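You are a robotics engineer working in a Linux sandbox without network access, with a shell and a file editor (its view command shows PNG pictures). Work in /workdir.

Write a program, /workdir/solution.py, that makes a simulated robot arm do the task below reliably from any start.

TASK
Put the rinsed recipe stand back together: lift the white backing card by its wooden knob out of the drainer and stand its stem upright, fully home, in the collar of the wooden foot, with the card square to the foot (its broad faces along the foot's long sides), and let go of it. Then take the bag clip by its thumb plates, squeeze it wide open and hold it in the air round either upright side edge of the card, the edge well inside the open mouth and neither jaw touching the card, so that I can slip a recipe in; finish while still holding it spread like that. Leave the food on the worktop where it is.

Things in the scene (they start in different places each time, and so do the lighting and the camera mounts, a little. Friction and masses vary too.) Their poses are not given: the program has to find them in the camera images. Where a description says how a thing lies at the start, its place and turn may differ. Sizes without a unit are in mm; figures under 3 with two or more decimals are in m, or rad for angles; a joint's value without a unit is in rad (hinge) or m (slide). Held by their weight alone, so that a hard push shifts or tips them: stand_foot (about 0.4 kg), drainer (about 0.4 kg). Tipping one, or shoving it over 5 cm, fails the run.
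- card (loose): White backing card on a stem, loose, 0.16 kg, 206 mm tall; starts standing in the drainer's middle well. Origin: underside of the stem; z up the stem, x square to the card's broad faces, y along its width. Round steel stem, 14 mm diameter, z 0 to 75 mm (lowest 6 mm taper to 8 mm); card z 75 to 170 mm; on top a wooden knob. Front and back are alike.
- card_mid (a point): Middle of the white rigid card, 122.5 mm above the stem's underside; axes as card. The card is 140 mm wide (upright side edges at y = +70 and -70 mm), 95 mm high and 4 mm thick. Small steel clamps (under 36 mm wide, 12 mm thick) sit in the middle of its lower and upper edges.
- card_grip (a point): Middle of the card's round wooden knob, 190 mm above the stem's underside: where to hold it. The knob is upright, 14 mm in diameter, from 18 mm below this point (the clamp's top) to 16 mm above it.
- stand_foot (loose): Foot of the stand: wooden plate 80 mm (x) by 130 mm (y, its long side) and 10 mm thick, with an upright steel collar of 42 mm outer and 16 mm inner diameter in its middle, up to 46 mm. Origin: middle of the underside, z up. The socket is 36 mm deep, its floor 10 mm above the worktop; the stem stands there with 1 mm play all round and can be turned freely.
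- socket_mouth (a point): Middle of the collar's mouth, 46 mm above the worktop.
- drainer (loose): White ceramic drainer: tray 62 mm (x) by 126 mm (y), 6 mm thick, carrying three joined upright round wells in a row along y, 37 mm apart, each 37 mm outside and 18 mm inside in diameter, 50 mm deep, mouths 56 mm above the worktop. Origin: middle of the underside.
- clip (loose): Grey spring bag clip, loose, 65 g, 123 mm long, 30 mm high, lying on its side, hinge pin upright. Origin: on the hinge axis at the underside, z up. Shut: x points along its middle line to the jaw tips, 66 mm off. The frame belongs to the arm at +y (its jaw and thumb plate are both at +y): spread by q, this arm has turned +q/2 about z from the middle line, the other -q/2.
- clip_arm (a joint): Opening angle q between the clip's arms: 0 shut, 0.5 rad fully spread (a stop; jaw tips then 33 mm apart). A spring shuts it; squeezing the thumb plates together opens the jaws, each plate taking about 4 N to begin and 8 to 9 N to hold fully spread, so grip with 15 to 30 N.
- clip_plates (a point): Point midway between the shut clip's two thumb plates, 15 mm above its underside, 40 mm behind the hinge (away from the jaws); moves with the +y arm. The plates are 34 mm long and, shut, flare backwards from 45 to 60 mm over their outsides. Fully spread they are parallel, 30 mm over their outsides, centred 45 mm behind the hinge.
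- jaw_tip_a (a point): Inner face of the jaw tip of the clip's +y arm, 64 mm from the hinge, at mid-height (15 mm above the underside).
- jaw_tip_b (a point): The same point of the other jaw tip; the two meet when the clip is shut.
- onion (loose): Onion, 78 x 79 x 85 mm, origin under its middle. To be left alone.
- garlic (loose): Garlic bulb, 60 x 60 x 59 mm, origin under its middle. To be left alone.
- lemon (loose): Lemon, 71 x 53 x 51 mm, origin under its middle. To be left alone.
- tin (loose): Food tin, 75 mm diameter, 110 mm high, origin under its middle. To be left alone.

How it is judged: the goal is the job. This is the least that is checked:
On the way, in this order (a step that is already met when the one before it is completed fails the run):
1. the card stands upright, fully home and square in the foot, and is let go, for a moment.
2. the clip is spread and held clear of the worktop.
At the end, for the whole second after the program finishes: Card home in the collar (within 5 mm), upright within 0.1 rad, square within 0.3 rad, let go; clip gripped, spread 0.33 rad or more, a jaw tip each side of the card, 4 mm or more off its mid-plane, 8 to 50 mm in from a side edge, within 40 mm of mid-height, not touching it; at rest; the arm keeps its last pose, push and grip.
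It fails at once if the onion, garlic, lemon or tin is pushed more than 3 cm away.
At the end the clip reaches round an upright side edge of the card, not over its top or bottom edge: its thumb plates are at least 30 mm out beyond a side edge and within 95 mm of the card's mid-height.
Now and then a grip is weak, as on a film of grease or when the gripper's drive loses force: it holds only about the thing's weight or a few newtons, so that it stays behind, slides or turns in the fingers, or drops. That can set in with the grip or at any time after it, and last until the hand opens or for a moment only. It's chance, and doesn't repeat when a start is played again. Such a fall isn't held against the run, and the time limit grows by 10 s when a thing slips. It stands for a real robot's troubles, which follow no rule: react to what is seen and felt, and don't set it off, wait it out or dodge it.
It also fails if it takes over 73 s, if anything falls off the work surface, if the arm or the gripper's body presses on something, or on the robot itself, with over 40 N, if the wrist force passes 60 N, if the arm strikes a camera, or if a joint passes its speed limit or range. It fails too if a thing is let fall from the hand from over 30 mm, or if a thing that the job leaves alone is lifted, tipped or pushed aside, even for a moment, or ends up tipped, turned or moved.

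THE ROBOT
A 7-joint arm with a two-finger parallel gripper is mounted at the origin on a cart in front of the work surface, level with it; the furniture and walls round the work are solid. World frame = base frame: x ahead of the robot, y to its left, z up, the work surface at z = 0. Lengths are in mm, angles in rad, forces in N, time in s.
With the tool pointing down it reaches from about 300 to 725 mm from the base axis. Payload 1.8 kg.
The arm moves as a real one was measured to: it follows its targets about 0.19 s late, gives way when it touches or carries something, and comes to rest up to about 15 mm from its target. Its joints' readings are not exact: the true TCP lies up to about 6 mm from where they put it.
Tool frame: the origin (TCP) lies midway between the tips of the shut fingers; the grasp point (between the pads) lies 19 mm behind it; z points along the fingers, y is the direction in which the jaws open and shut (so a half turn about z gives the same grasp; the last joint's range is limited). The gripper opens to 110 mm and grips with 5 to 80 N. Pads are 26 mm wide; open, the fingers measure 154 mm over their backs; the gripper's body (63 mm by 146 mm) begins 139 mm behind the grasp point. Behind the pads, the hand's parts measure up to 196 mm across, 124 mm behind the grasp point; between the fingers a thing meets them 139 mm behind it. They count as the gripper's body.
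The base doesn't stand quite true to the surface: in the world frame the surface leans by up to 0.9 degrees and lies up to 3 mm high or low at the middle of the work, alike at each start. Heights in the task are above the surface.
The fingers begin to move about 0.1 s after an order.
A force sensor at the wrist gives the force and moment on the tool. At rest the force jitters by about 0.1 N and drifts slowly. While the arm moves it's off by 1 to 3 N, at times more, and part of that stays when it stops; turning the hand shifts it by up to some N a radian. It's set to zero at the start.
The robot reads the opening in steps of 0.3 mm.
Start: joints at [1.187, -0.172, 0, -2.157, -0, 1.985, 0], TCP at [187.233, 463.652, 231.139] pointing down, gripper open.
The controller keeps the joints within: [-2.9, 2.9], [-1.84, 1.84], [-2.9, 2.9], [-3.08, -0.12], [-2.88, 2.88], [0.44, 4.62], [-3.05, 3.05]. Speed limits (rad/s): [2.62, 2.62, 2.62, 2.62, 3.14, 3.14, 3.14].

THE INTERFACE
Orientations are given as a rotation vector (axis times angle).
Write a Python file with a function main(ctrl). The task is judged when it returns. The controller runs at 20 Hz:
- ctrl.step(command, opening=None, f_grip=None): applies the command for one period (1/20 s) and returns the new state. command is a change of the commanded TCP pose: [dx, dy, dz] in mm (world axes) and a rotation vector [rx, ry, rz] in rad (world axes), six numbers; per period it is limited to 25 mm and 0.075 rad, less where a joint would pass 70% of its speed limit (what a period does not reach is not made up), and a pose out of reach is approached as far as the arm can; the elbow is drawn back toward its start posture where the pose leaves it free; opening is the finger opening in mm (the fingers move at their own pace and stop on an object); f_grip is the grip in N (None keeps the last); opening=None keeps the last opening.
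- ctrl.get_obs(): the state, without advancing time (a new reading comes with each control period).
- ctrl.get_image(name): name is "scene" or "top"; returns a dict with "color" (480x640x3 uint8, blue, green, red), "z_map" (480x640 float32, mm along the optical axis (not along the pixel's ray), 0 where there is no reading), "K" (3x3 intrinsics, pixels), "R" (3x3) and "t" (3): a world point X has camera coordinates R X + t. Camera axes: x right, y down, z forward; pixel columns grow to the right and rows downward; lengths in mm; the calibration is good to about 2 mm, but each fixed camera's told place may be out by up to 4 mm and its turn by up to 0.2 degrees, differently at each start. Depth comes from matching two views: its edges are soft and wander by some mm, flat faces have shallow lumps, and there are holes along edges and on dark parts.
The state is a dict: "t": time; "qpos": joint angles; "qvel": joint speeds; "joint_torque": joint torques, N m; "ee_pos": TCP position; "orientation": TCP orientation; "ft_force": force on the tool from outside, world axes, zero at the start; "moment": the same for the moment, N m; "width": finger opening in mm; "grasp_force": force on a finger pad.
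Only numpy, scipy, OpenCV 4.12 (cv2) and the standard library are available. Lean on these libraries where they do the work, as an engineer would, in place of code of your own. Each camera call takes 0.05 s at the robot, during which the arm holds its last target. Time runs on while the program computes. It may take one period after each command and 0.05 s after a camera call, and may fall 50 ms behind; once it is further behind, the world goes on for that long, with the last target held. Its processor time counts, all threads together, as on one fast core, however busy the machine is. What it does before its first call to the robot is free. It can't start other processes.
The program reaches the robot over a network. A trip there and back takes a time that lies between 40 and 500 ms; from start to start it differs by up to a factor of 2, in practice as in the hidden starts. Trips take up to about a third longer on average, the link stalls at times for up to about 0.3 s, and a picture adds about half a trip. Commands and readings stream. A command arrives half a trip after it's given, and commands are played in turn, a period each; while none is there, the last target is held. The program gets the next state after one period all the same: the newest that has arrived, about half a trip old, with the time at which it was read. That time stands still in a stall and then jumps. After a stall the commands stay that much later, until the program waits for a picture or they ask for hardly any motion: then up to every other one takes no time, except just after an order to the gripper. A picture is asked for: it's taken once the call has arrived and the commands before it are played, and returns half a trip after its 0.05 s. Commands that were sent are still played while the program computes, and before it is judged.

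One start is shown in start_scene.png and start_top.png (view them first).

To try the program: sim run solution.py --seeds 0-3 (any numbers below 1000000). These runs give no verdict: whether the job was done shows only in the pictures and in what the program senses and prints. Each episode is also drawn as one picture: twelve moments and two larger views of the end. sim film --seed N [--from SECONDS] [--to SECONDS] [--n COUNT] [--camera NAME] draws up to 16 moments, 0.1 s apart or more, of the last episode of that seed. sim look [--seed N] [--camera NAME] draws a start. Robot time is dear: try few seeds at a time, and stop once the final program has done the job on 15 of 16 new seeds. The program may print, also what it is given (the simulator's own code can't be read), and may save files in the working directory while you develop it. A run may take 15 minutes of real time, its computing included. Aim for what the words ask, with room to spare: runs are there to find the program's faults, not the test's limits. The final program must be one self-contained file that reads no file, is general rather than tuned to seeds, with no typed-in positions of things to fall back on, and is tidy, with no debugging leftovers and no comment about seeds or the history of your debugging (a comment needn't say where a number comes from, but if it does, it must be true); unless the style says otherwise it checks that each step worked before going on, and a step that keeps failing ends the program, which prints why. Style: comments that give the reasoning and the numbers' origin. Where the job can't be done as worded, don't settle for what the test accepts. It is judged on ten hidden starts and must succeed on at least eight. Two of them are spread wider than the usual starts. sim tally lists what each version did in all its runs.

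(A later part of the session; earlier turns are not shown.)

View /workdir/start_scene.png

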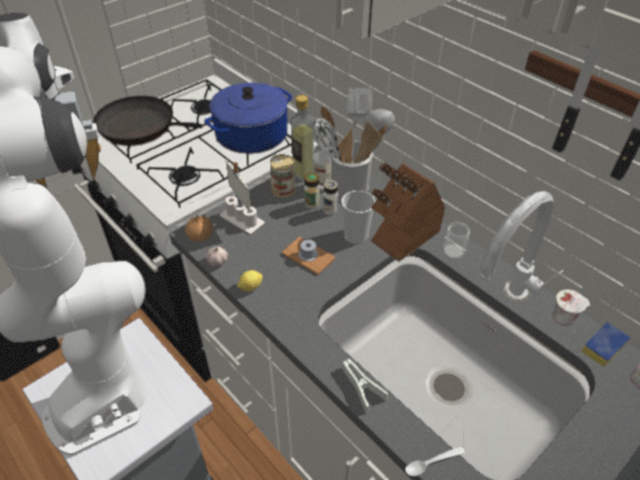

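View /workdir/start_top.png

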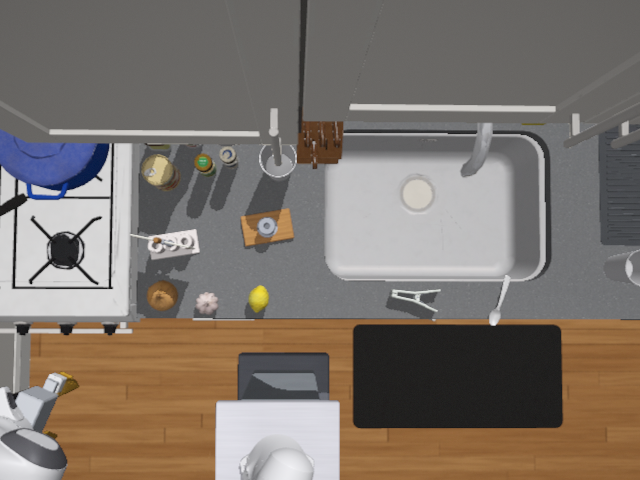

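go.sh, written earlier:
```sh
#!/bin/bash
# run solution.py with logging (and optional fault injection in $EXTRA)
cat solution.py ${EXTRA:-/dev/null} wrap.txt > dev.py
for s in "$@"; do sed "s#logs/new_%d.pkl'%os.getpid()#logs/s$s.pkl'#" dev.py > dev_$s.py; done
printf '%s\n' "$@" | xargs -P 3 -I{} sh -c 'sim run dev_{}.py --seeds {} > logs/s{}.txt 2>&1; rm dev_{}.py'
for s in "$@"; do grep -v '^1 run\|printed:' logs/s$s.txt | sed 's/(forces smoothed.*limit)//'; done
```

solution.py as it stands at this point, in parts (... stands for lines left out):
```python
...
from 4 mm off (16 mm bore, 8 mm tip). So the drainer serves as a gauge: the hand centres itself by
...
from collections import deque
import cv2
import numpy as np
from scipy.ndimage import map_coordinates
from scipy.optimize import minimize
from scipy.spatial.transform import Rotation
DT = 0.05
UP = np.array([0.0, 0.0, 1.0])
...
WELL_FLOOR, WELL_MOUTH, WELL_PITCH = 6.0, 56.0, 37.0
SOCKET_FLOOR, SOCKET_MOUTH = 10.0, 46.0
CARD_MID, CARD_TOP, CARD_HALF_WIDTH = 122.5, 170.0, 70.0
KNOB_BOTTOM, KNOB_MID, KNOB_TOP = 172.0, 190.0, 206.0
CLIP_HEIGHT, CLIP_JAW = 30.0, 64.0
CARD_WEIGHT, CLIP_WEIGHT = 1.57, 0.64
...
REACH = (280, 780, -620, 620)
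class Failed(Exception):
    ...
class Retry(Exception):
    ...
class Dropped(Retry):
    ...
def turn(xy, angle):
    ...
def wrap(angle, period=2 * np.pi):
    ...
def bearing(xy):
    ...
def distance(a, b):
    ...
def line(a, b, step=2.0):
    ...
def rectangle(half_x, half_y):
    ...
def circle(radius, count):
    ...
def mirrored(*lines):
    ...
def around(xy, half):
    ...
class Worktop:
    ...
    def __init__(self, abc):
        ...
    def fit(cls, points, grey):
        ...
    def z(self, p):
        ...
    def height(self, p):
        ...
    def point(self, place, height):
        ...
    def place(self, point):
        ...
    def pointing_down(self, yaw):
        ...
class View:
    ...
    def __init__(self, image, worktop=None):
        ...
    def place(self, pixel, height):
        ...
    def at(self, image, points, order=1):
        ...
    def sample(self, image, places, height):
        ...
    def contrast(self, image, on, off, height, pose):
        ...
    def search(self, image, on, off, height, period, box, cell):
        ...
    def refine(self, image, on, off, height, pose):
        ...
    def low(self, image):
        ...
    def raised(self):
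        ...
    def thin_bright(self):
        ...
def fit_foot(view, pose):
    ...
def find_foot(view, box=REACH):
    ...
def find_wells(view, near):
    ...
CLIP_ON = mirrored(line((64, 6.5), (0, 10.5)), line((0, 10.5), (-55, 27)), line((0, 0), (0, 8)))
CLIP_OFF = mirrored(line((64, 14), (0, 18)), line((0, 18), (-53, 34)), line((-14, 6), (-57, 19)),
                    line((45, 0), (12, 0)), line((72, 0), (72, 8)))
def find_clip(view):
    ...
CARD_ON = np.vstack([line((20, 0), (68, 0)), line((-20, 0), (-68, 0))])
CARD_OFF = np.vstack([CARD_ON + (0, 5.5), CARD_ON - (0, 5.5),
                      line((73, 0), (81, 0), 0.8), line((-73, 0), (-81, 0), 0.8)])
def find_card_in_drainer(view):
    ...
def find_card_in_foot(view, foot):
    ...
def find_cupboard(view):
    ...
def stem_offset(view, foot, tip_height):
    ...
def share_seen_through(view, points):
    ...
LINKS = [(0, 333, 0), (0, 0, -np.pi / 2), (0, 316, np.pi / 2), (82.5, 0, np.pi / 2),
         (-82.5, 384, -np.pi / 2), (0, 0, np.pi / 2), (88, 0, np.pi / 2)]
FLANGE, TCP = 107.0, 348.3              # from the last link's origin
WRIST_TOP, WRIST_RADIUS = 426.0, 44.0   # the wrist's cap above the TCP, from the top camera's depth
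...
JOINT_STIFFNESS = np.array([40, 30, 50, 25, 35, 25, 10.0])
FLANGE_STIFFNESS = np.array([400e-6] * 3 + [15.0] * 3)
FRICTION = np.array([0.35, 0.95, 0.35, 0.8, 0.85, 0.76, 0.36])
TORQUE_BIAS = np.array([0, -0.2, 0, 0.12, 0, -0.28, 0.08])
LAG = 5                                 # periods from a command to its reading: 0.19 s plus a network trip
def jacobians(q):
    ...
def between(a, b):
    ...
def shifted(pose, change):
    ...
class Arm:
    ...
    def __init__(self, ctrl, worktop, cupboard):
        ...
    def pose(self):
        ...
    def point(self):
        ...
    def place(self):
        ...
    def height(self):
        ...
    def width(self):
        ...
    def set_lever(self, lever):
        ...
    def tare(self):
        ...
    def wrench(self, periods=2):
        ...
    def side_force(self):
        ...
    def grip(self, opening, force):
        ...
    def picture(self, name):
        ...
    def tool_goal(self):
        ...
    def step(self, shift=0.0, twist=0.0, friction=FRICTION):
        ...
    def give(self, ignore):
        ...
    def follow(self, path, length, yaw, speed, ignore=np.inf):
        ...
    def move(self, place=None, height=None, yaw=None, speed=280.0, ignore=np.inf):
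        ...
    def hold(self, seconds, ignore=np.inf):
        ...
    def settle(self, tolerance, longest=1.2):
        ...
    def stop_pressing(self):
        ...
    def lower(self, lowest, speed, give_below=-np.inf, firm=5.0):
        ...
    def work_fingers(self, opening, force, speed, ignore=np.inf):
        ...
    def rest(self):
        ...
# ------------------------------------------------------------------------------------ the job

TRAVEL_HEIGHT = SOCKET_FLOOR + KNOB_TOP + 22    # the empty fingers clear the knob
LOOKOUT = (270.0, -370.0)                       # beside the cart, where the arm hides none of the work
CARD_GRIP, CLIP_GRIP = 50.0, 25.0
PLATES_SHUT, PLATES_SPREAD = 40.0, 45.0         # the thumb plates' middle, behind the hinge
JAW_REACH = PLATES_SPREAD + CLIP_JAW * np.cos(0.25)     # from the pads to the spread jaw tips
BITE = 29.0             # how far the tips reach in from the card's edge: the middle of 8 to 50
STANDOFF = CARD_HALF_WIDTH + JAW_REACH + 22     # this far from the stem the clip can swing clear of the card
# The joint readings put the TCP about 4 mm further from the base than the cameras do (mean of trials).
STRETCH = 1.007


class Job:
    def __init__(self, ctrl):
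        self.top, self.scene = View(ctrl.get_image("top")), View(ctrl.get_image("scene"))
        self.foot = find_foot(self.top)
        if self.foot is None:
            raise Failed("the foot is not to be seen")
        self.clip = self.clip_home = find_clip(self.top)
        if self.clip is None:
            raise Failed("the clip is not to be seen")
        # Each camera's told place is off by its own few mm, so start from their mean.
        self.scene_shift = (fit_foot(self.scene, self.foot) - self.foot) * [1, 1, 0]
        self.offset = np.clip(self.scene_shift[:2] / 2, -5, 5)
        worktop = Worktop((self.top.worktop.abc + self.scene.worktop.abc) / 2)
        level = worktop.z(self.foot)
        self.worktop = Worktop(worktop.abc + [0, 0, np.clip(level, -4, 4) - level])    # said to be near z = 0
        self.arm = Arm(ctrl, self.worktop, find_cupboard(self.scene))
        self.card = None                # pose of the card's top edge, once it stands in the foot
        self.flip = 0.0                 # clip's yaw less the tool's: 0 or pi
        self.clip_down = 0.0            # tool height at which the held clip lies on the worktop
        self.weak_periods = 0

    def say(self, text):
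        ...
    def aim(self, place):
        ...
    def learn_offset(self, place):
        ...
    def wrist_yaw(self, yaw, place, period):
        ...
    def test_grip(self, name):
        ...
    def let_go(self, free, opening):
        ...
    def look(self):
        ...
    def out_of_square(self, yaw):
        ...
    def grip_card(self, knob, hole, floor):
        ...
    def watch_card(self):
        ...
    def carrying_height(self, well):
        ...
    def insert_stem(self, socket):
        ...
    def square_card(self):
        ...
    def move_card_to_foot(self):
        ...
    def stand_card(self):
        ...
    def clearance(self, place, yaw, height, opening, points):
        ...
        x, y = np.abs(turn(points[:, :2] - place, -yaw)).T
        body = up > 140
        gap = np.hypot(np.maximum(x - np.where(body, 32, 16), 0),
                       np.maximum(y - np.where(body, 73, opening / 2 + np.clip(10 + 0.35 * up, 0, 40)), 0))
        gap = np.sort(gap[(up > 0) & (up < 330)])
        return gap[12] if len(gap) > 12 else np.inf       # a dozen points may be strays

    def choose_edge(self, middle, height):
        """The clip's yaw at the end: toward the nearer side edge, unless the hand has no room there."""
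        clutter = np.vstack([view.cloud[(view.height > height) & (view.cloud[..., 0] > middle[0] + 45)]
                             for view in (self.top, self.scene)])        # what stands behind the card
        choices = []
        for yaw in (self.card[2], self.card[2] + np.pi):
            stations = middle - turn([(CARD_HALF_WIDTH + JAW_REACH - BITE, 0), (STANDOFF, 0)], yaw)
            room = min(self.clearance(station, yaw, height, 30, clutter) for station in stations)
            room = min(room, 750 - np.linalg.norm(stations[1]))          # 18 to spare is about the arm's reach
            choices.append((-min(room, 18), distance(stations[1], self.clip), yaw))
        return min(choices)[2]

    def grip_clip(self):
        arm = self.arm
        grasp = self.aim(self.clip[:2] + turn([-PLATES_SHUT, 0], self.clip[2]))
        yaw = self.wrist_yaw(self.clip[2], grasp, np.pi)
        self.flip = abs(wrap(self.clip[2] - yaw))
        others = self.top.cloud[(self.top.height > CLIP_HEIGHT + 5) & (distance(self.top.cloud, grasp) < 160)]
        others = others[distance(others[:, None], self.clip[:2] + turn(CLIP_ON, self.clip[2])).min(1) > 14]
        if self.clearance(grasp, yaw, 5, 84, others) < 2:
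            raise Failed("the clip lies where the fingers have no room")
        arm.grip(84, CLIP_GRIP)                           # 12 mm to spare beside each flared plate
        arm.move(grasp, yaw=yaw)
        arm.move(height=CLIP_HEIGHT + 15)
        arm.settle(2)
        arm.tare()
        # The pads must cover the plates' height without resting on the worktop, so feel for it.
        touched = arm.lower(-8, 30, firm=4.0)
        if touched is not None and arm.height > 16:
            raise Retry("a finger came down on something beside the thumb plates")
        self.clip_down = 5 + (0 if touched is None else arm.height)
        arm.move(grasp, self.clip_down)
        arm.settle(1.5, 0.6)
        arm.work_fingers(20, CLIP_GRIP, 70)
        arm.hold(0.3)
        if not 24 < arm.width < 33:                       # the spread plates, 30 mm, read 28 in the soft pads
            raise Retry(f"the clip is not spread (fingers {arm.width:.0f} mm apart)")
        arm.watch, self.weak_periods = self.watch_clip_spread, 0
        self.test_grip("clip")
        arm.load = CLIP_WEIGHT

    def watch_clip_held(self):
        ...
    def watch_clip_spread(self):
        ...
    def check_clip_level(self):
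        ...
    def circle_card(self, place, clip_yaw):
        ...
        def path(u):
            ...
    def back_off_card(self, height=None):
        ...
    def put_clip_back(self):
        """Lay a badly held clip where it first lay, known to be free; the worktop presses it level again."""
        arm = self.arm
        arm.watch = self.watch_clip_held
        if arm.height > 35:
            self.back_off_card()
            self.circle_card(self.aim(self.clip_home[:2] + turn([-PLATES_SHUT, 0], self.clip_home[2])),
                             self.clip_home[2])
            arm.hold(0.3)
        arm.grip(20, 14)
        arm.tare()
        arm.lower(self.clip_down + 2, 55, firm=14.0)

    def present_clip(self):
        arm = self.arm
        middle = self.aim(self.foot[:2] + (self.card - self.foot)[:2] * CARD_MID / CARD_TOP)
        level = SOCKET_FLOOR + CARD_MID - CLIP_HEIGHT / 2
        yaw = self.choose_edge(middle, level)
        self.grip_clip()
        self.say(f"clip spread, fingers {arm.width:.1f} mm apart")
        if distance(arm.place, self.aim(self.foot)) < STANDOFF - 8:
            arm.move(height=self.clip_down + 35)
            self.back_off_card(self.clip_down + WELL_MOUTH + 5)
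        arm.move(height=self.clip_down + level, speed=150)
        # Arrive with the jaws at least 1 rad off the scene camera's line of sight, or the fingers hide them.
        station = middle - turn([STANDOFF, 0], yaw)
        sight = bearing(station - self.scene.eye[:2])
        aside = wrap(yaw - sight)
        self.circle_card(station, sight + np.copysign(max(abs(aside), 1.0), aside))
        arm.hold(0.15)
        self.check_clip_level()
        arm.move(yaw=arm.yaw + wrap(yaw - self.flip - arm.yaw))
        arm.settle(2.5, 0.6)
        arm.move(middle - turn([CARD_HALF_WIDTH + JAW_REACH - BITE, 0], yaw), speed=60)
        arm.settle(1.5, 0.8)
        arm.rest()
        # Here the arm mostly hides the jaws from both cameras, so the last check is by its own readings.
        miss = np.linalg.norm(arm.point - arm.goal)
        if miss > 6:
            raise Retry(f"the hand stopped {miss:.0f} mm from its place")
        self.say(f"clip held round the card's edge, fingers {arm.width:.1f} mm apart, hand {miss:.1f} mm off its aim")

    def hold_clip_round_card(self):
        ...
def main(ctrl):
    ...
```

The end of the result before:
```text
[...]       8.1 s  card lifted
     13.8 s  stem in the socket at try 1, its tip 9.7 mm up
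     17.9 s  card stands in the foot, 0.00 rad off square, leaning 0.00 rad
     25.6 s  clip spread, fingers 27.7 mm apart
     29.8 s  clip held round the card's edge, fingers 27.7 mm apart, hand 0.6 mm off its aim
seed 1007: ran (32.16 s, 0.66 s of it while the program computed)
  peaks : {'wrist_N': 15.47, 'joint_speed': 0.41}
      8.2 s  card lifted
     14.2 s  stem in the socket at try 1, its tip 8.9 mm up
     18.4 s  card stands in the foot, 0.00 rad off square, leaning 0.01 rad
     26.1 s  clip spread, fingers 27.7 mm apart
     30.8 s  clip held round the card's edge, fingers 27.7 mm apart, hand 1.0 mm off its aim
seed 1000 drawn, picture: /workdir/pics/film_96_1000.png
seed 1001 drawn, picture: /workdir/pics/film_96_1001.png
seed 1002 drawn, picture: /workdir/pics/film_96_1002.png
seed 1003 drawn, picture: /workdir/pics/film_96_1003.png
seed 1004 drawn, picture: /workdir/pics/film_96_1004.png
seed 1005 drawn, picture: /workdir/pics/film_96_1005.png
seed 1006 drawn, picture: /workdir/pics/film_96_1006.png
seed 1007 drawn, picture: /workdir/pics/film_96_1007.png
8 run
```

```bash
cd /workdir; python3 - <<'E'
s=open('solution.py').read()
def rep(a,b):
    global s
    assert s.count(a)==1,(a,s.count(a));s=s.replace(a,b)
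rep('''        if arm.height > 35:
            self.back_off_card()
            self.circle_card(self.aim(self.clip_home[:2] + turn([-PLATES_SHUT, 0], self.clip_home[2])),
                             self.clip_home[2])
''','''        home = self.plates(self.clip_home)
        if arm.height > 35 and distance(arm.place, home) > 15:
            self.back_off_card()
            arm.move(height=self.clip_down + CLIP_LEVEL)
            self.circle_card(home, self.clip_home[2])
''')
rep("grasp = self.aim(self.clip[:2] + turn([-PLATES_SHUT, 0], self.clip[2]))","grasp = self.plates(self.clip)")
rep('''    def grip_clip(self):''','''    def plates(self, clip):
        return self.aim(clip[:2] + turn([-PLATES_SHUT, 0], clip[2]))

    def grip_clip(self):''')
rep('''        level = SOCKET_FLOOR + CARD_MID - CLIP_HEIGHT / 2
        yaw = self.choose_edge(middle, level)
''','''        yaw = self.choose_edge(middle)
''')
rep("self.clip_down + level,","self.clip_down + CLIP_LEVEL,")
rep("def choose_edge(self, middle, height):","def choose_edge(self, middle):")
rep("(view.height > height) & (view.cloud","(view.height > CLIP_LEVEL) & (view.cloud")
rep("self.clearance(station, yaw, height, 30, clutter)","self.clearance(station, yaw, CLIP_LEVEL, 30, clutter)")
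rep('''            room = min(room, 750 - np.linalg.norm(stations[1]))          # 18 to spare is about the arm's reach
            choices.append((-min(room, 18), distance(stations[1], self.clip), yaw))
''','''            # 18 mm is room enough; going beyond the arm's 725 mm reach counts as a lack of it.
            lack = max(0, 18 - room, np.linalg.norm(stations[1]) - 725)
            choices.append((lack, distance(stations[1], self.clip), yaw))
''')
rep('''BITE = 29.0 ''','''CLIP_LEVEL = SOCKET_FLOOR + CARD_MID - CLIP_HEIGHT / 2  # the clip's underside; it passes over the food too
BITE = 29.0 ''')
rep('''        if distance(arm.place, self.aim(self.foot)) < STANDOFF - 8:
            arm.move(height=self.clip_down + 35)''','''        if distance(arm.place, self.aim(self.foot)) < STANDOFF - 8:      # it fell close by, maybe under the card
            arm.move(height=self.clip_down + 35)''')
rep('''        self.offset = np.clip(''','''        # The arm's coordinates less the top camera's; the touches in the well and the socket refine it.
        self.offset = np.clip(''')
rep('''        # Each camera's told place is off by its own few mm, so start from their mean.
''','''        # Each camera's told place is off by its own few mm, so their mean is the best first guess.
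''')
open('solution.py','w').write(s)
t=open('inj.py').read()
t=t.replace("T={\n","""T={
'lean':'''TRIG=lambda a:False
_tg2=Job.test_grip
def _t2(s,n):
    if F['done']: return _tg2(s,n)
    F['done']=True;a=s.arm;a.grip(0,5);a.hold(.3);a.move(a.place+turn([15,0],a.yaw),speed=20);a.hold(.3);raise Retry('injected lean')
Job.test_grip=_t2
_gk=Job.grip_card
def _g2(s,k,h,f): print('        . knob-hole',k[:2]-h[:2]);_gk(s,k,h,f)
Job.grip_card=_g2''',
""")
open('inj.py','w').write(t)
E
python3 inj.py; EXTRA=dbg.txt ./go.sh 1007; EXTRA=inj_lean.txt ./go.sh 25; python3 - <<'E'
import pickle,numpy as np
L,I=pickle.load(open('/workdir/logs/s1007.pkl','rb'));t=np.array([l[2]['t'] for l in L]);print('stalls',t[1:][np.diff(t)==0])
E
sim tally | tail -4 | cut -c1-220
```

View /workdir/pics/film_96_1007.png

```text
seed 1007: ran (42.67 s, 0.78 s of it while the program computed)
  peaks : {'wrist_N': 11.06, 'joint_speed': 0.41}
            . carrying_height 78.0
            . learn_offset (array([1.23, 1.29]), 'resid', array([ 0.29, -1.44]), 'at', array([510.94, 261.86]))
            . test card slid 3.6 F 1.5
      7.1 s  the grip on the card is weak: it slid under a light push
            . carrying_height 78.0
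            . learn_offset (array([2.6 , 1.56]), 'resid', array([ 0.55, -2.73]), 'at', array([510.94, 261.88]))
            . test card slid 0.5 F 8.5
     18.6 s  card lifted
            . expect [603.06   1.48]
            . lower (None, 61.0, array([603.45,   1.49]))
            . stem [2.49 8.83]
            . lower (8.7, 8.6, array([603.16,   2.01]))
     24.8 s  stem in the socket at try 1, its tip 8.6 mm up
            . learn_offset (array([-0.26,  2.08]), 'resid', array([-0.71, -3.95]), 'at', array([595.74,   2.63]))
     29.3 s  card stands in the foot, 0.00 rad off square, leaning 0.00 rad
            . choose_edge 1.39
            . lower (4.9, 4.9, array([ 416.87, -245.38]))
            . test clip slid 0.3 F 9.9
     36.8 s  clip spread, fingers 27.7 mm apart
            . gone 0.0
     41.3 s  clip held round the card's edge, fingers 27.7 mm apart, hand 0.9 mm off its aim
seed 1007 drawn, picture: /workdir/pics/film_97_1007.png
seed 25: ran (44.53 s, 0.76 s of it while the program computed)
  peaks : {'wrist_N': 9.08, 'joint_speed': 0.39}
            . knob-hole [-1.01  0.15]
            . learn_offset (array([ 2.15, -0.63]), 'resid', array([ 0.01, -0.66]), 'at', array([531.71, -42.52]))
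      8.5 s  injected lean
            . knob-hole [ 6.9  14.45]
            . learn_offset (array([ 4.09, -0.6 ]), 'resid', array([-0.11,  5.68]), 'at', array([531.78, -42.56]))
            . test card slid 0.4 F 8.5
     20.5 s  card lifted
            . expect [555.15 211.07]
            . lower (None, 61.0, array([554.8 , 212.23]))
            . stem [-2.08  3.93]
            . lower (10.6, 10.4, array([558.56, 213.39]))
     26.3 s  stem in the socket at try 1, its tip 10.4 mm up
            . learn_offset (array([ 4.51, -0.63]), 'resid', array([0.53, 7.15]), 'at', array([547.34, 204.55]))
     30.5 s  card stands in the foot, 0.04 rad off square, leaning 0.06 rad
            . choose_edge 1.53
            . lower (3.0, 2.5, array([ 443.69, -335.5 ]))
            . test clip slid 0.3 F 8.5
     38.1 s  clip spread, fingers 28.3 mm apart
            . gone 0.04
     43.1 s  clip held round the card's edge, fingers 28.0 mm apart, hand 0.8 mm off its aim
seed 25 drawn, picture: /workdir/pics/film_98_25.png
stalls [24.0667 24.0667 24.0667 24.0667]
version 37, solution.py: 8 runs, on seeds 1000-1007; peak wrist force 16 N, highest fall 0 mm, largest shift of a thing to be left alone 0 mm
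version 38, dev_1007.py: 1 runs, on seeds 1007; peak wrist force 11 N, highest fall 0 mm, largest shift of a thing to be left alone 0 mm
version 39, dev_25.py: 1 runs, on seeds 25; peak wrist force 9 N, highest fall 0 mm, largest shift of a thing to be left alone 0 mm
The program as it stands hasn't run.
```

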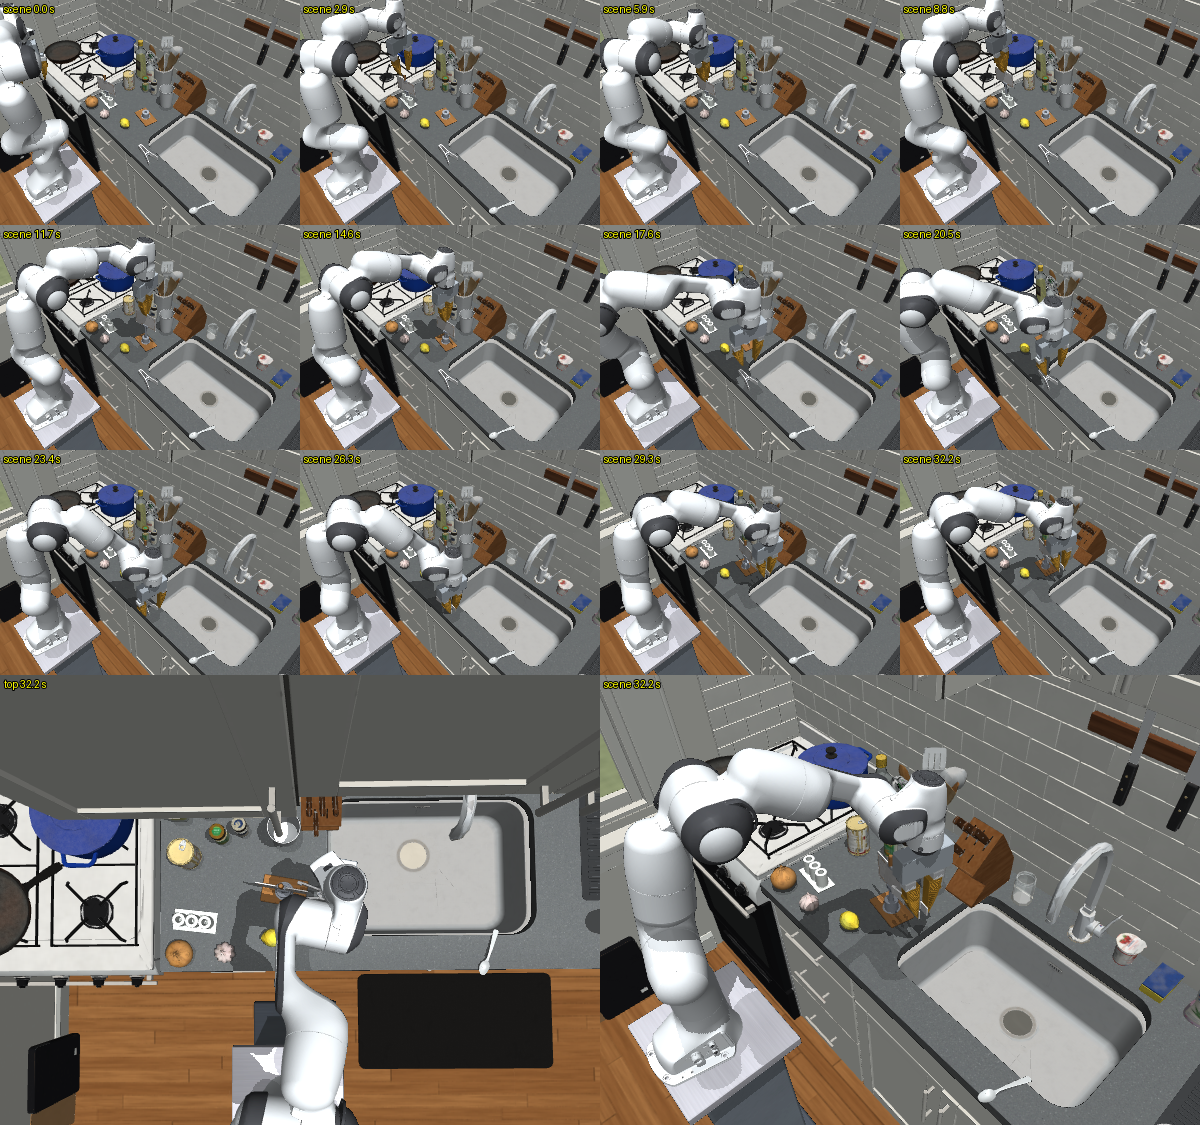

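```bash
cd /workdir; md5sum solution.py; sim run solution.py --seeds 2000-2007 | sed 's/(forces smoothed.*limit)//' | grep -v 'printed:\|drawn' | tee logs/final2.txt
```

```bash
cd /workdir; sim run solution.py --seeds 2008-2015 | sed 's/(forces smoothed.*limit)//' | grep -v 'printed:\|drawn' | tee logs/final3.txt; sim tally | tail -2; python3 - <<'E'
import cv2,glob,numpy as np
ims=[]
for s in range(2000,2016):
    im=cv2.imread(glob.glob('/workdir/pics/film_*_%d.png'%s)[0])
    c=np.hstack([cv2.resize(im[820:980,140:380],(375,250),interpolation=2),cv2.resize(im[800:960,790:970],(281,250),interpolation=2)]);cv2.putText(c,str(s),(4,18),0,.6,(0,255,255),2);ims.append(c)
ims+=[ims[0]*0]*2
cv2.imwrite('/workdir/m.png',np.vstack([np.hstack(ims[i:i+3]) for i in range(0,18,3)]))
E
```

View /workdir/m.png

```text
ed2ec7dda895bcd766bed8a92761c9e3  solution.py
seed 2000: ran (32.2 s, 0.93 s of it while the program computed)
  peaks : {'wrist_N': 8.37, 'joint_speed': 0.31}
      8.3 s  card lifted
     14.1 s  stem in the socket at try 1, its tip 8.0 mm up
     18.5 s  card stands in the foot, 0.00 rad off square, leaning 0.00 rad
     26.5 s  clip spread, fingers 28.0 mm apart
     30.8 s  clip held round the card's edge, fingers 28.0 mm apart, hand 1.1 mm off its aim
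seed 2001: ran (34.13 s, 0.92 s of it while the program computed)
  peaks : {'wrist_N': 8.61, 'joint_speed': 0.33}
      8.7 s  card lifted
     14.2 s  stem in the socket at try 1, its tip 10.1 mm up
     20.4 s  card stands in the foot, 0.02 rad off square, leaning 0.01 rad
     28.1 s  clip spread, fingers 27.7 mm apart
     32.8 s  clip held round the card's edge, fingers 27.7 mm apart, hand 1.6 mm off its aim
seed 2002: ran (31.56 s, 0.56 s of it while the program computed)
  peaks : {'wrist_N': 7.26, 'joint_speed': 0.29}
      8.9 s  card lifted
     25.8 s  stem in the socket at try 6, its tip 9.5 mm up
    Stopped: the card does not stand in a well
seed 2003: ran (34.83 s, 0.78 s of it while the program computed)
  peaks : {'wrist_N': 8.2, 'joint_speed': 0.41}
      9.0 s  card lifted
     15.1 s  stem in the socket at try 1, its tip 8.5 mm up
     21.2 s  card stands in the foot, 0.01 rad off square, leaning 0.06 rad
     29.0 s  clip spread, fingers 27.7 mm apart
     33.5 s  clip held round the card's edge, fingers 27.7 mm apart, hand 0.4 mm off its aim
seed 2004: ran (32.33 s, 0.65 s of it while the program computed)
  peaks : {'wrist_N': 9.87, 'joint_speed': 0.34}
      8.2 s  card lifted
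     14.6 s  stem in the socket at try 1, its tip 8.6 mm up
     18.6 s  card stands in the foot, 0.01 rad off square, leaning 0.01 rad
     26.4 s  clip spread, fingers 28.0 mm apart
     31.0 s  clip held round the card's edge, fingers 28.0 mm apart, hand 1.1 mm off its aim
seed 2005: ran (32.36 s, 0.62 s of it while the program computed)
  peaks : {'wrist_N': 12.27, 'joint_speed': 0.63}
      7.9 s  card lifted
     13.6 s  stem in the socket at try 1, its tip 10.3 mm up
     17.7 s  card stands in the foot, 0.01 rad off square, leaning 0.01 rad
     25.5 s  clip spread, fingers 27.7 mm apart
    Stopped: the hand cannot reach its goal
seed 2006: ran (31.62 s, 0.65 s of it while the program computed)
  peaks : {'wrist_N': 9.27, 'joint_speed': 0.43}
      8.1 s  card lifted
     13.6 s  stem in the socket at try 1, its tip 9.8 mm up
     17.9 s  card stands in the foot, 0.01 rad off square, leaning 0.00 rad
     25.4 s  clip spread, fingers 28.6 mm apart
     30.3 s  clip held round the card's edge, fingers 28.6 mm apart, hand 1.1 mm off its aim
seed 2007: ran (31.76 s, 0.58 s of it while the program computed)
  peaks : {'wrist_N': 9.06, 'joint_speed': 0.42}
      8.6 s  card lifted
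     14.8 s  stem in the socket at try 1, its tip 9.4 mm up
     18.8 s  card stands in the foot, 0.00 rad off square, leaning 0.01 rad
     26.6 s  clip spread, fingers 28.0 mm apart
     30.4 s  clip held round the card's edge, fingers 28.0 mm apart, hand 1.0 mm off its aim
8 run
```

```text
seed 2008: ran (32.4 s, 0.67 s of it while the program computed)
  peaks : {'wrist_N': 9.93, 'joint_speed': 0.39}
      8.7 s  card lifted
     14.7 s  stem in the socket at try 1, its tip 9.1 mm up
     18.9 s  card stands in the foot, 0.01 rad off square, leaning 0.00 rad
     26.6 s  clip spread, fingers 27.7 mm apart
     31.0 s  clip held round the card's edge, fingers 27.7 mm apart, hand 0.2 mm off its aim
seed 2009: ran (32.11 s, 0.56 s of it while the program computed)
  peaks : {'wrist_N': 9.26, 'joint_speed': 0.38}
      8.6 s  card lifted
     14.4 s  stem in the socket at try 1, its tip 9.6 mm up
     18.4 s  card stands in the foot, 0.00 rad off square, leaning 0.01 rad
     26.1 s  clip spread, fingers 27.7 mm apart
     30.8 s  clip held round the card's edge, fingers 27.7 mm apart, hand 0.8 mm off its aim
seed 2010: ran (33.7 s, 0.57 s of it while the program computed)
  peaks : {'wrist_N': 9.7, 'joint_speed': 0.36}
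      9.3 s  card lifted
     15.1 s  stem in the socket at try 1, its tip 9.7 mm up
     19.3 s  card stands in the foot, 0.02 rad off square, leaning 0.02 rad
     26.9 s  clip spread, fingers 28.3 mm apart
     32.3 s  clip held round the card's edge, fingers 28.3 mm apart, hand 0.3 mm off its aim
seed 2011: ran (31.59 s, 0.62 s of it while the program computed)
  peaks : {'wrist_N': 9.57, 'joint_speed': 0.51}
      8.6 s  card lifted
     14.0 s  stem in the socket at try 1, its tip 10.5 mm up
     18.3 s  card stands in the foot, 0.01 rad off square, leaning 0.00 rad
     26.1 s  clip spread, fingers 28.0 mm apart
     30.2 s  clip held round the card's edge, fingers 28.0 mm apart, hand 1.1 mm off its aim
seed 2012: ran (32.23 s, 0.54 s of it while the program computed)
  peaks : {'wrist_N': 8.5, 'joint_speed': 0.34}
      8.6 s  card lifted
     14.4 s  stem in the socket at try 1, its tip 9.5 mm up
     18.4 s  card stands in the foot, 0.00 rad off square, leaning 0.01 rad
     26.1 s  clip spread, fingers 27.7 mm apart
     30.9 s  clip held round the card's edge, fingers 27.7 mm apart, hand 0.2 mm off its aim
seed 2013: ran (32.08 s, 0.64 s of it while the program computed)
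  peaks : {'wrist_N': 9.07, 'joint_speed': 0.38}
      8.7 s  card lifted
     14.5 s  stem in the socket at try 1, its tip 9.9 mm up
     18.4 s  card stands in the foot, 0.01 rad off square, leaning 0.01 rad
     26.2 s  clip spread, fingers 27.7 mm apart
     30.7 s  clip held round the card's edge, fingers 27.7 mm apart, hand 0.9 mm off its aim
seed 2014: ran (34.11 s, 0.72 s of it while the program computed)
  peaks : {'wrist_N': 8.55, 'joint_speed': 0.37}
      9.0 s  card lifted
     15.2 s  stem in the socket at try 1, its tip 10.3 mm up
     19.5 s  card stands in the foot, 0.01 rad off square, leaning 0.01 rad
     27.3 s  clip spread, fingers 28.3 mm apart
     32.7 s  clip held round the card's edge, fingers 28.3 mm apart, hand 1.0 mm off its aim
seed 2015: ran (33.59 s, 0.61 s of it while the program computed)
  peaks : {'wrist_N': 8.54, 'joint_speed': 0.33}
      8.3 s  card lifted
     14.3 s  stem in the socket at try 1, its tip 8.5 mm up
     20.3 s  card stands in the foot, 0.01 rad off square, leaning 0.01 rad
     28.0 s  clip spread, fingers 28.0 mm apart
     32.2 s  clip held round the card's edge, fingers 27.7 mm apart, hand 1.1 mm off its aim
8 run
version 39, dev_25.py: 1 runs, on seeds 25; peak wrist force 9 N, highest fall 0 mm, largest shift of a thing to be left alone 0 mm
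version 40, solution.py as it stands: 16 runs, on seeds 2000-2015; peak wrist force 12 N, highest fall 0 mm, largest shift of a thing to be left alone 0 mm
```

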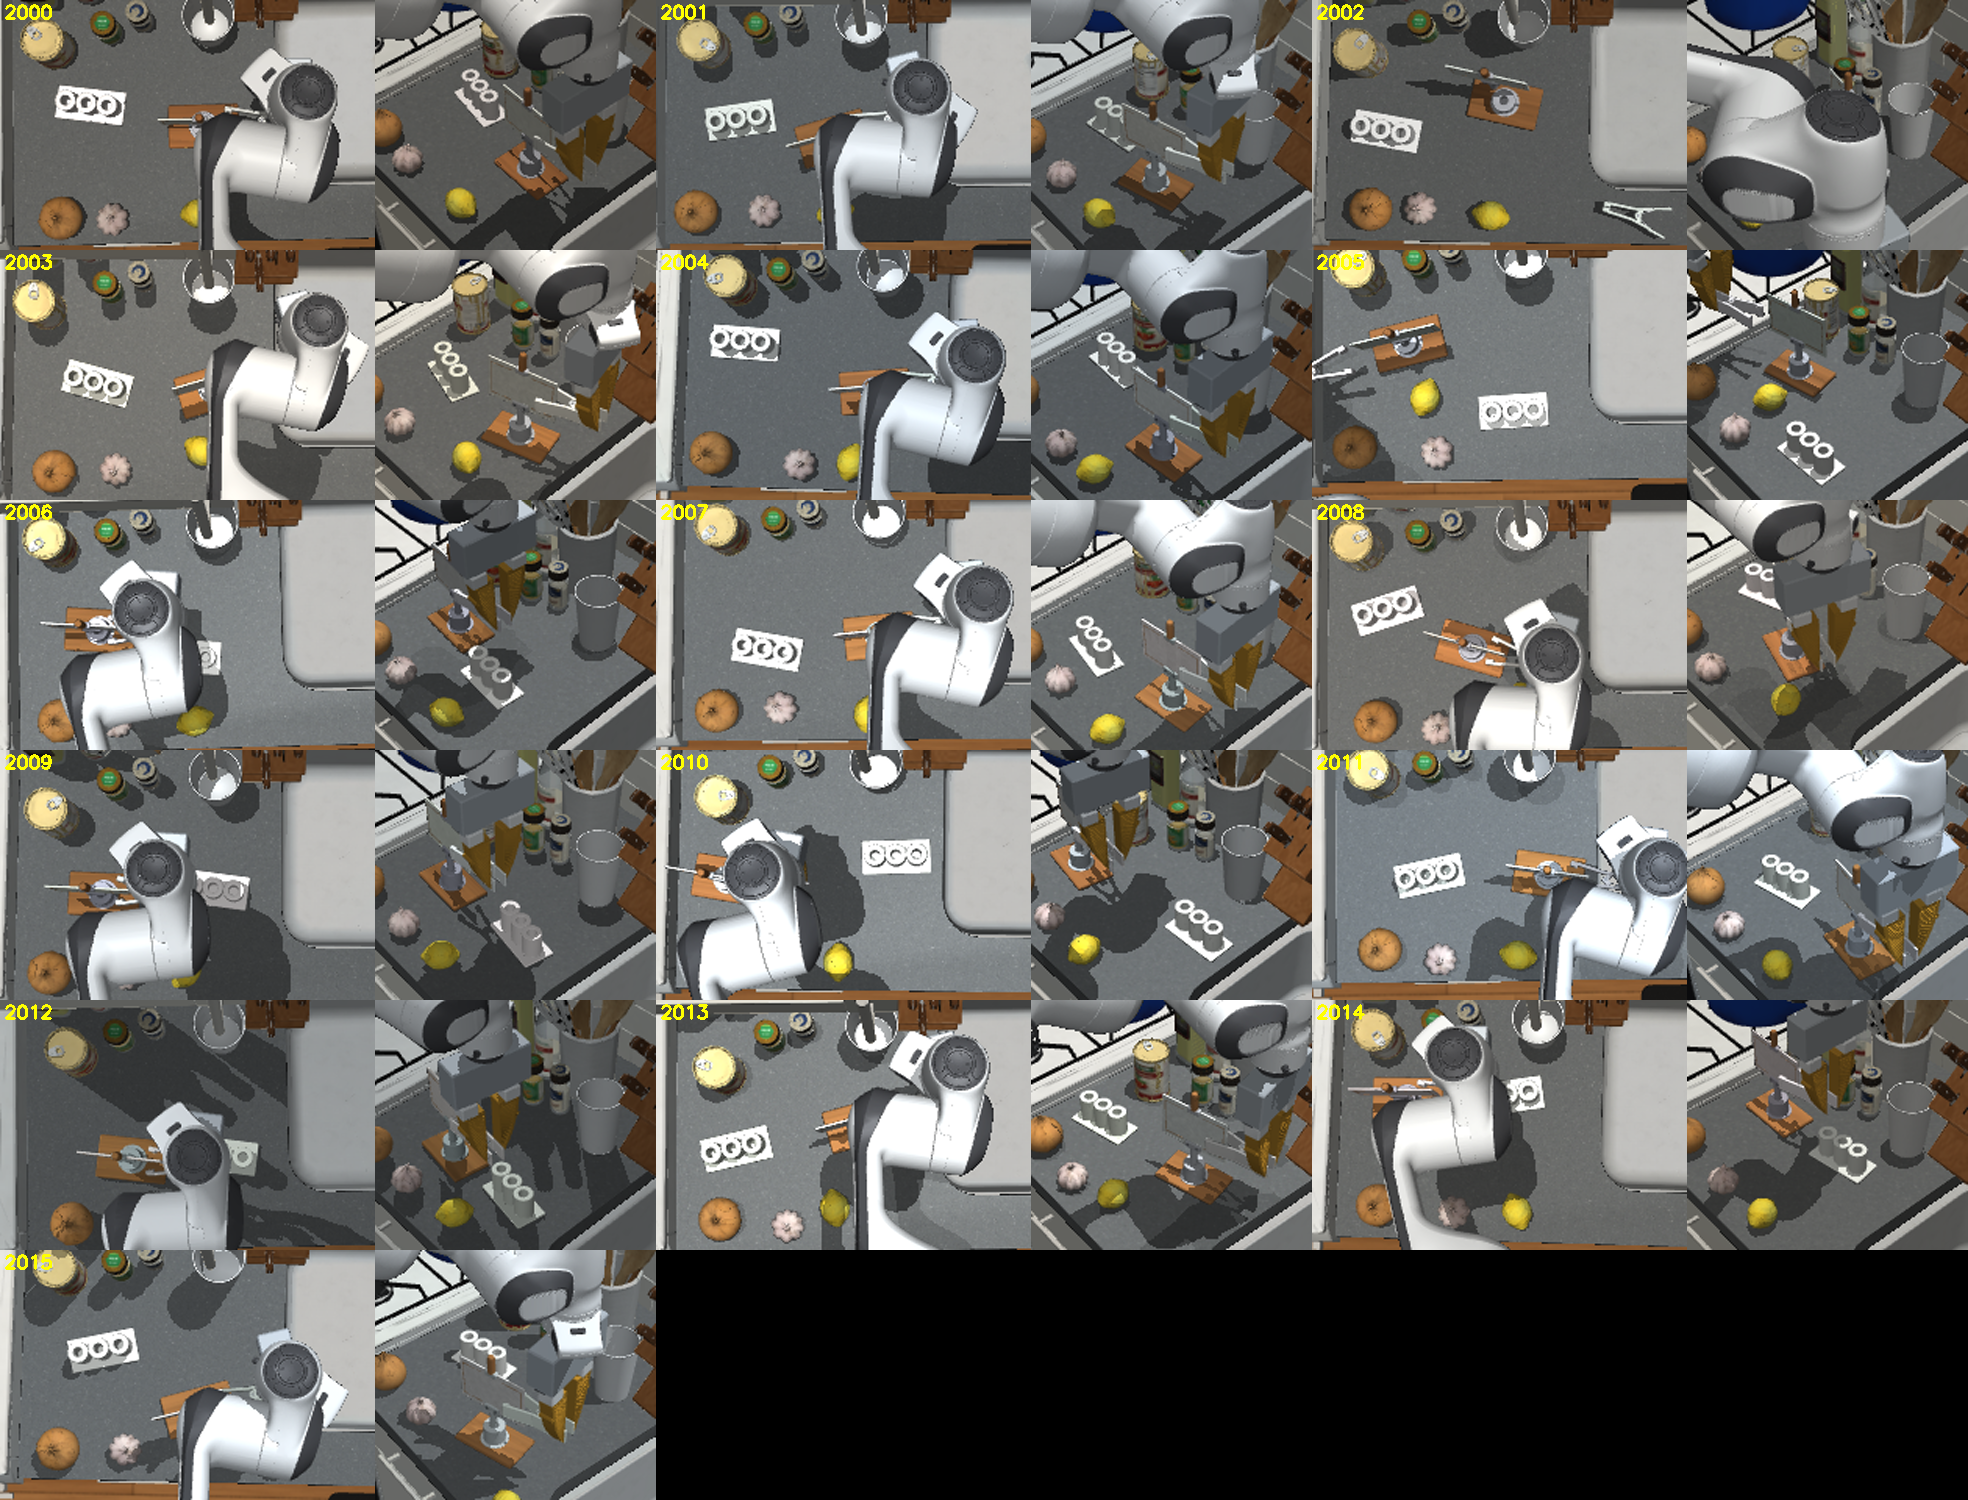

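```bash
cd /workdir; sim film --seed 2002 --from 8 --to 29 --n 16 --camera scene; cp pics/film_*_2002.png f2002.png; cat >> dbg.txt <<'E'
_clr=Job.clearance
def _c3(s,*a):
    r=_clr(s,*a);print('        . room',a[0],round(r,1));return r
Job.clearance=_c3
E
EXTRA=dbg.txt ./go.sh 2002 2005; python3 - <<'E'
import cv2,glob,os,numpy as np
im=cv2.imread(sorted(glob.glob('/workdir/pics/part_*_2002.png'))[-1]);print(im.shape)
cs=[cv2.resize(im[r*225+35:r*225+145,c*300+85:c*300+185],None,fx=3,fy=3,interpolation=2) for r in range(4) for c in range(4)]
f=cv2.imread('/workdir/f2002.png');cs+=[cv2.resize(f[840:928,215:295],(300,330),interpolation=2),cs[0]*0]
cv2.imwrite('/workdir/m.png',np.vstack([np.hstack(cs[i:i+6]) for i in range(0,18,6)]))
E
```

View /workdir/m.png

```text
picture: /workdir/pics/part_1_2002.png
seed 2002: ran (29.17 s, 0.42 s of it while the program computed)
  peaks : {'wrist_N': 7.38, 'joint_speed': 0.31}
            . carrying_height 78.0
            . learn_offset (array([ 2.32, -3.15]), 'resid', array([-1.36, -2.15]), 'at', array([567.89, 261.83]))
            . test card slid 0.4 F 7.8
      8.8 s  card lifted
            . expect [630.36  37.33]
            . lower (None, 62.5, array([631.87,  35.9 ]))
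            . stem [-14.57 -10.2 ]
            . lower (46.1, 45.8, array([650.03,  46.97]))
            . stem [4.15 5.17]
            . lower (46.3, 46.0, array([646.48,  41.85]))
            . stem [-3.82 -7.23]
            . lower (46.3, 45.8, array([652.6,  42.5]))
            . lower (46.0, 45.9, array([643.33,  48.13]))
            . lower (9.6, 9.5, array([663.11,  48.38]))
     23.4 s  stem in the socket at try 5, its tip 9.5 mm up
            . learn_offset (array([30.23, -9.02]), 'resid', array([ 3.24, 15.42]), 'at', array([625.02,  42.33]))
    Stopped: the card stands neither in the drainer nor in the foot
seed 2002 drawn, picture: /workdir/pics/film_116_2002.png
seed 2005: ran (32.45 s, 0.63 s of it while the program computed)
  peaks : {'wrist_N': 12.37, 'joint_speed': 0.63}
            . carrying_height 78.0
            . learn_offset (array([0.4 , 2.21]), 'resid', array([ 0.18, -1.13]), 'at', array([492.41,  22.63]))
            . test card slid 0.3 F 7.9
      8.0 s  card lifted
            . expect [622.06 216.11]
            . lower (None, 62.4, array([622.01, 216.73]))
            . stem [2.28 0.53]
            . lower (10.1, 10.1, array([624.03, 216.12]))
     13.6 s  stem in the socket at try 1, its tip 10.1 mm up
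            . learn_offset (array([0.13, 2.14]), 'resid', array([ 0.43, -1.77]), 'at', array([617.16, 213.54]))
     17.8 s  card stands in the foot, 0.01 rad off square, leaning 0.01 rad
            . room [657.26  71.89] 17.1
            . room [669.09  22.28] 22.9
            . room [588.58 359.83] inf
            . room [576.75 409.44] 104.6
            . choose_edge 4.95
            . room [ 438.5  -190.99] inf
            . lower (3.6, 3.3, array([ 438.  , -191.34]))
            . test clip slid 0.3 F 9.8
     25.5 s  clip spread, fingers 27.7 mm apart
            . gone 0.15
    Stopped: the hand cannot reach its goal
seed 2005 drawn, picture: /workdir/pics/film_115_2005.png
(900, 1200, 3)
```

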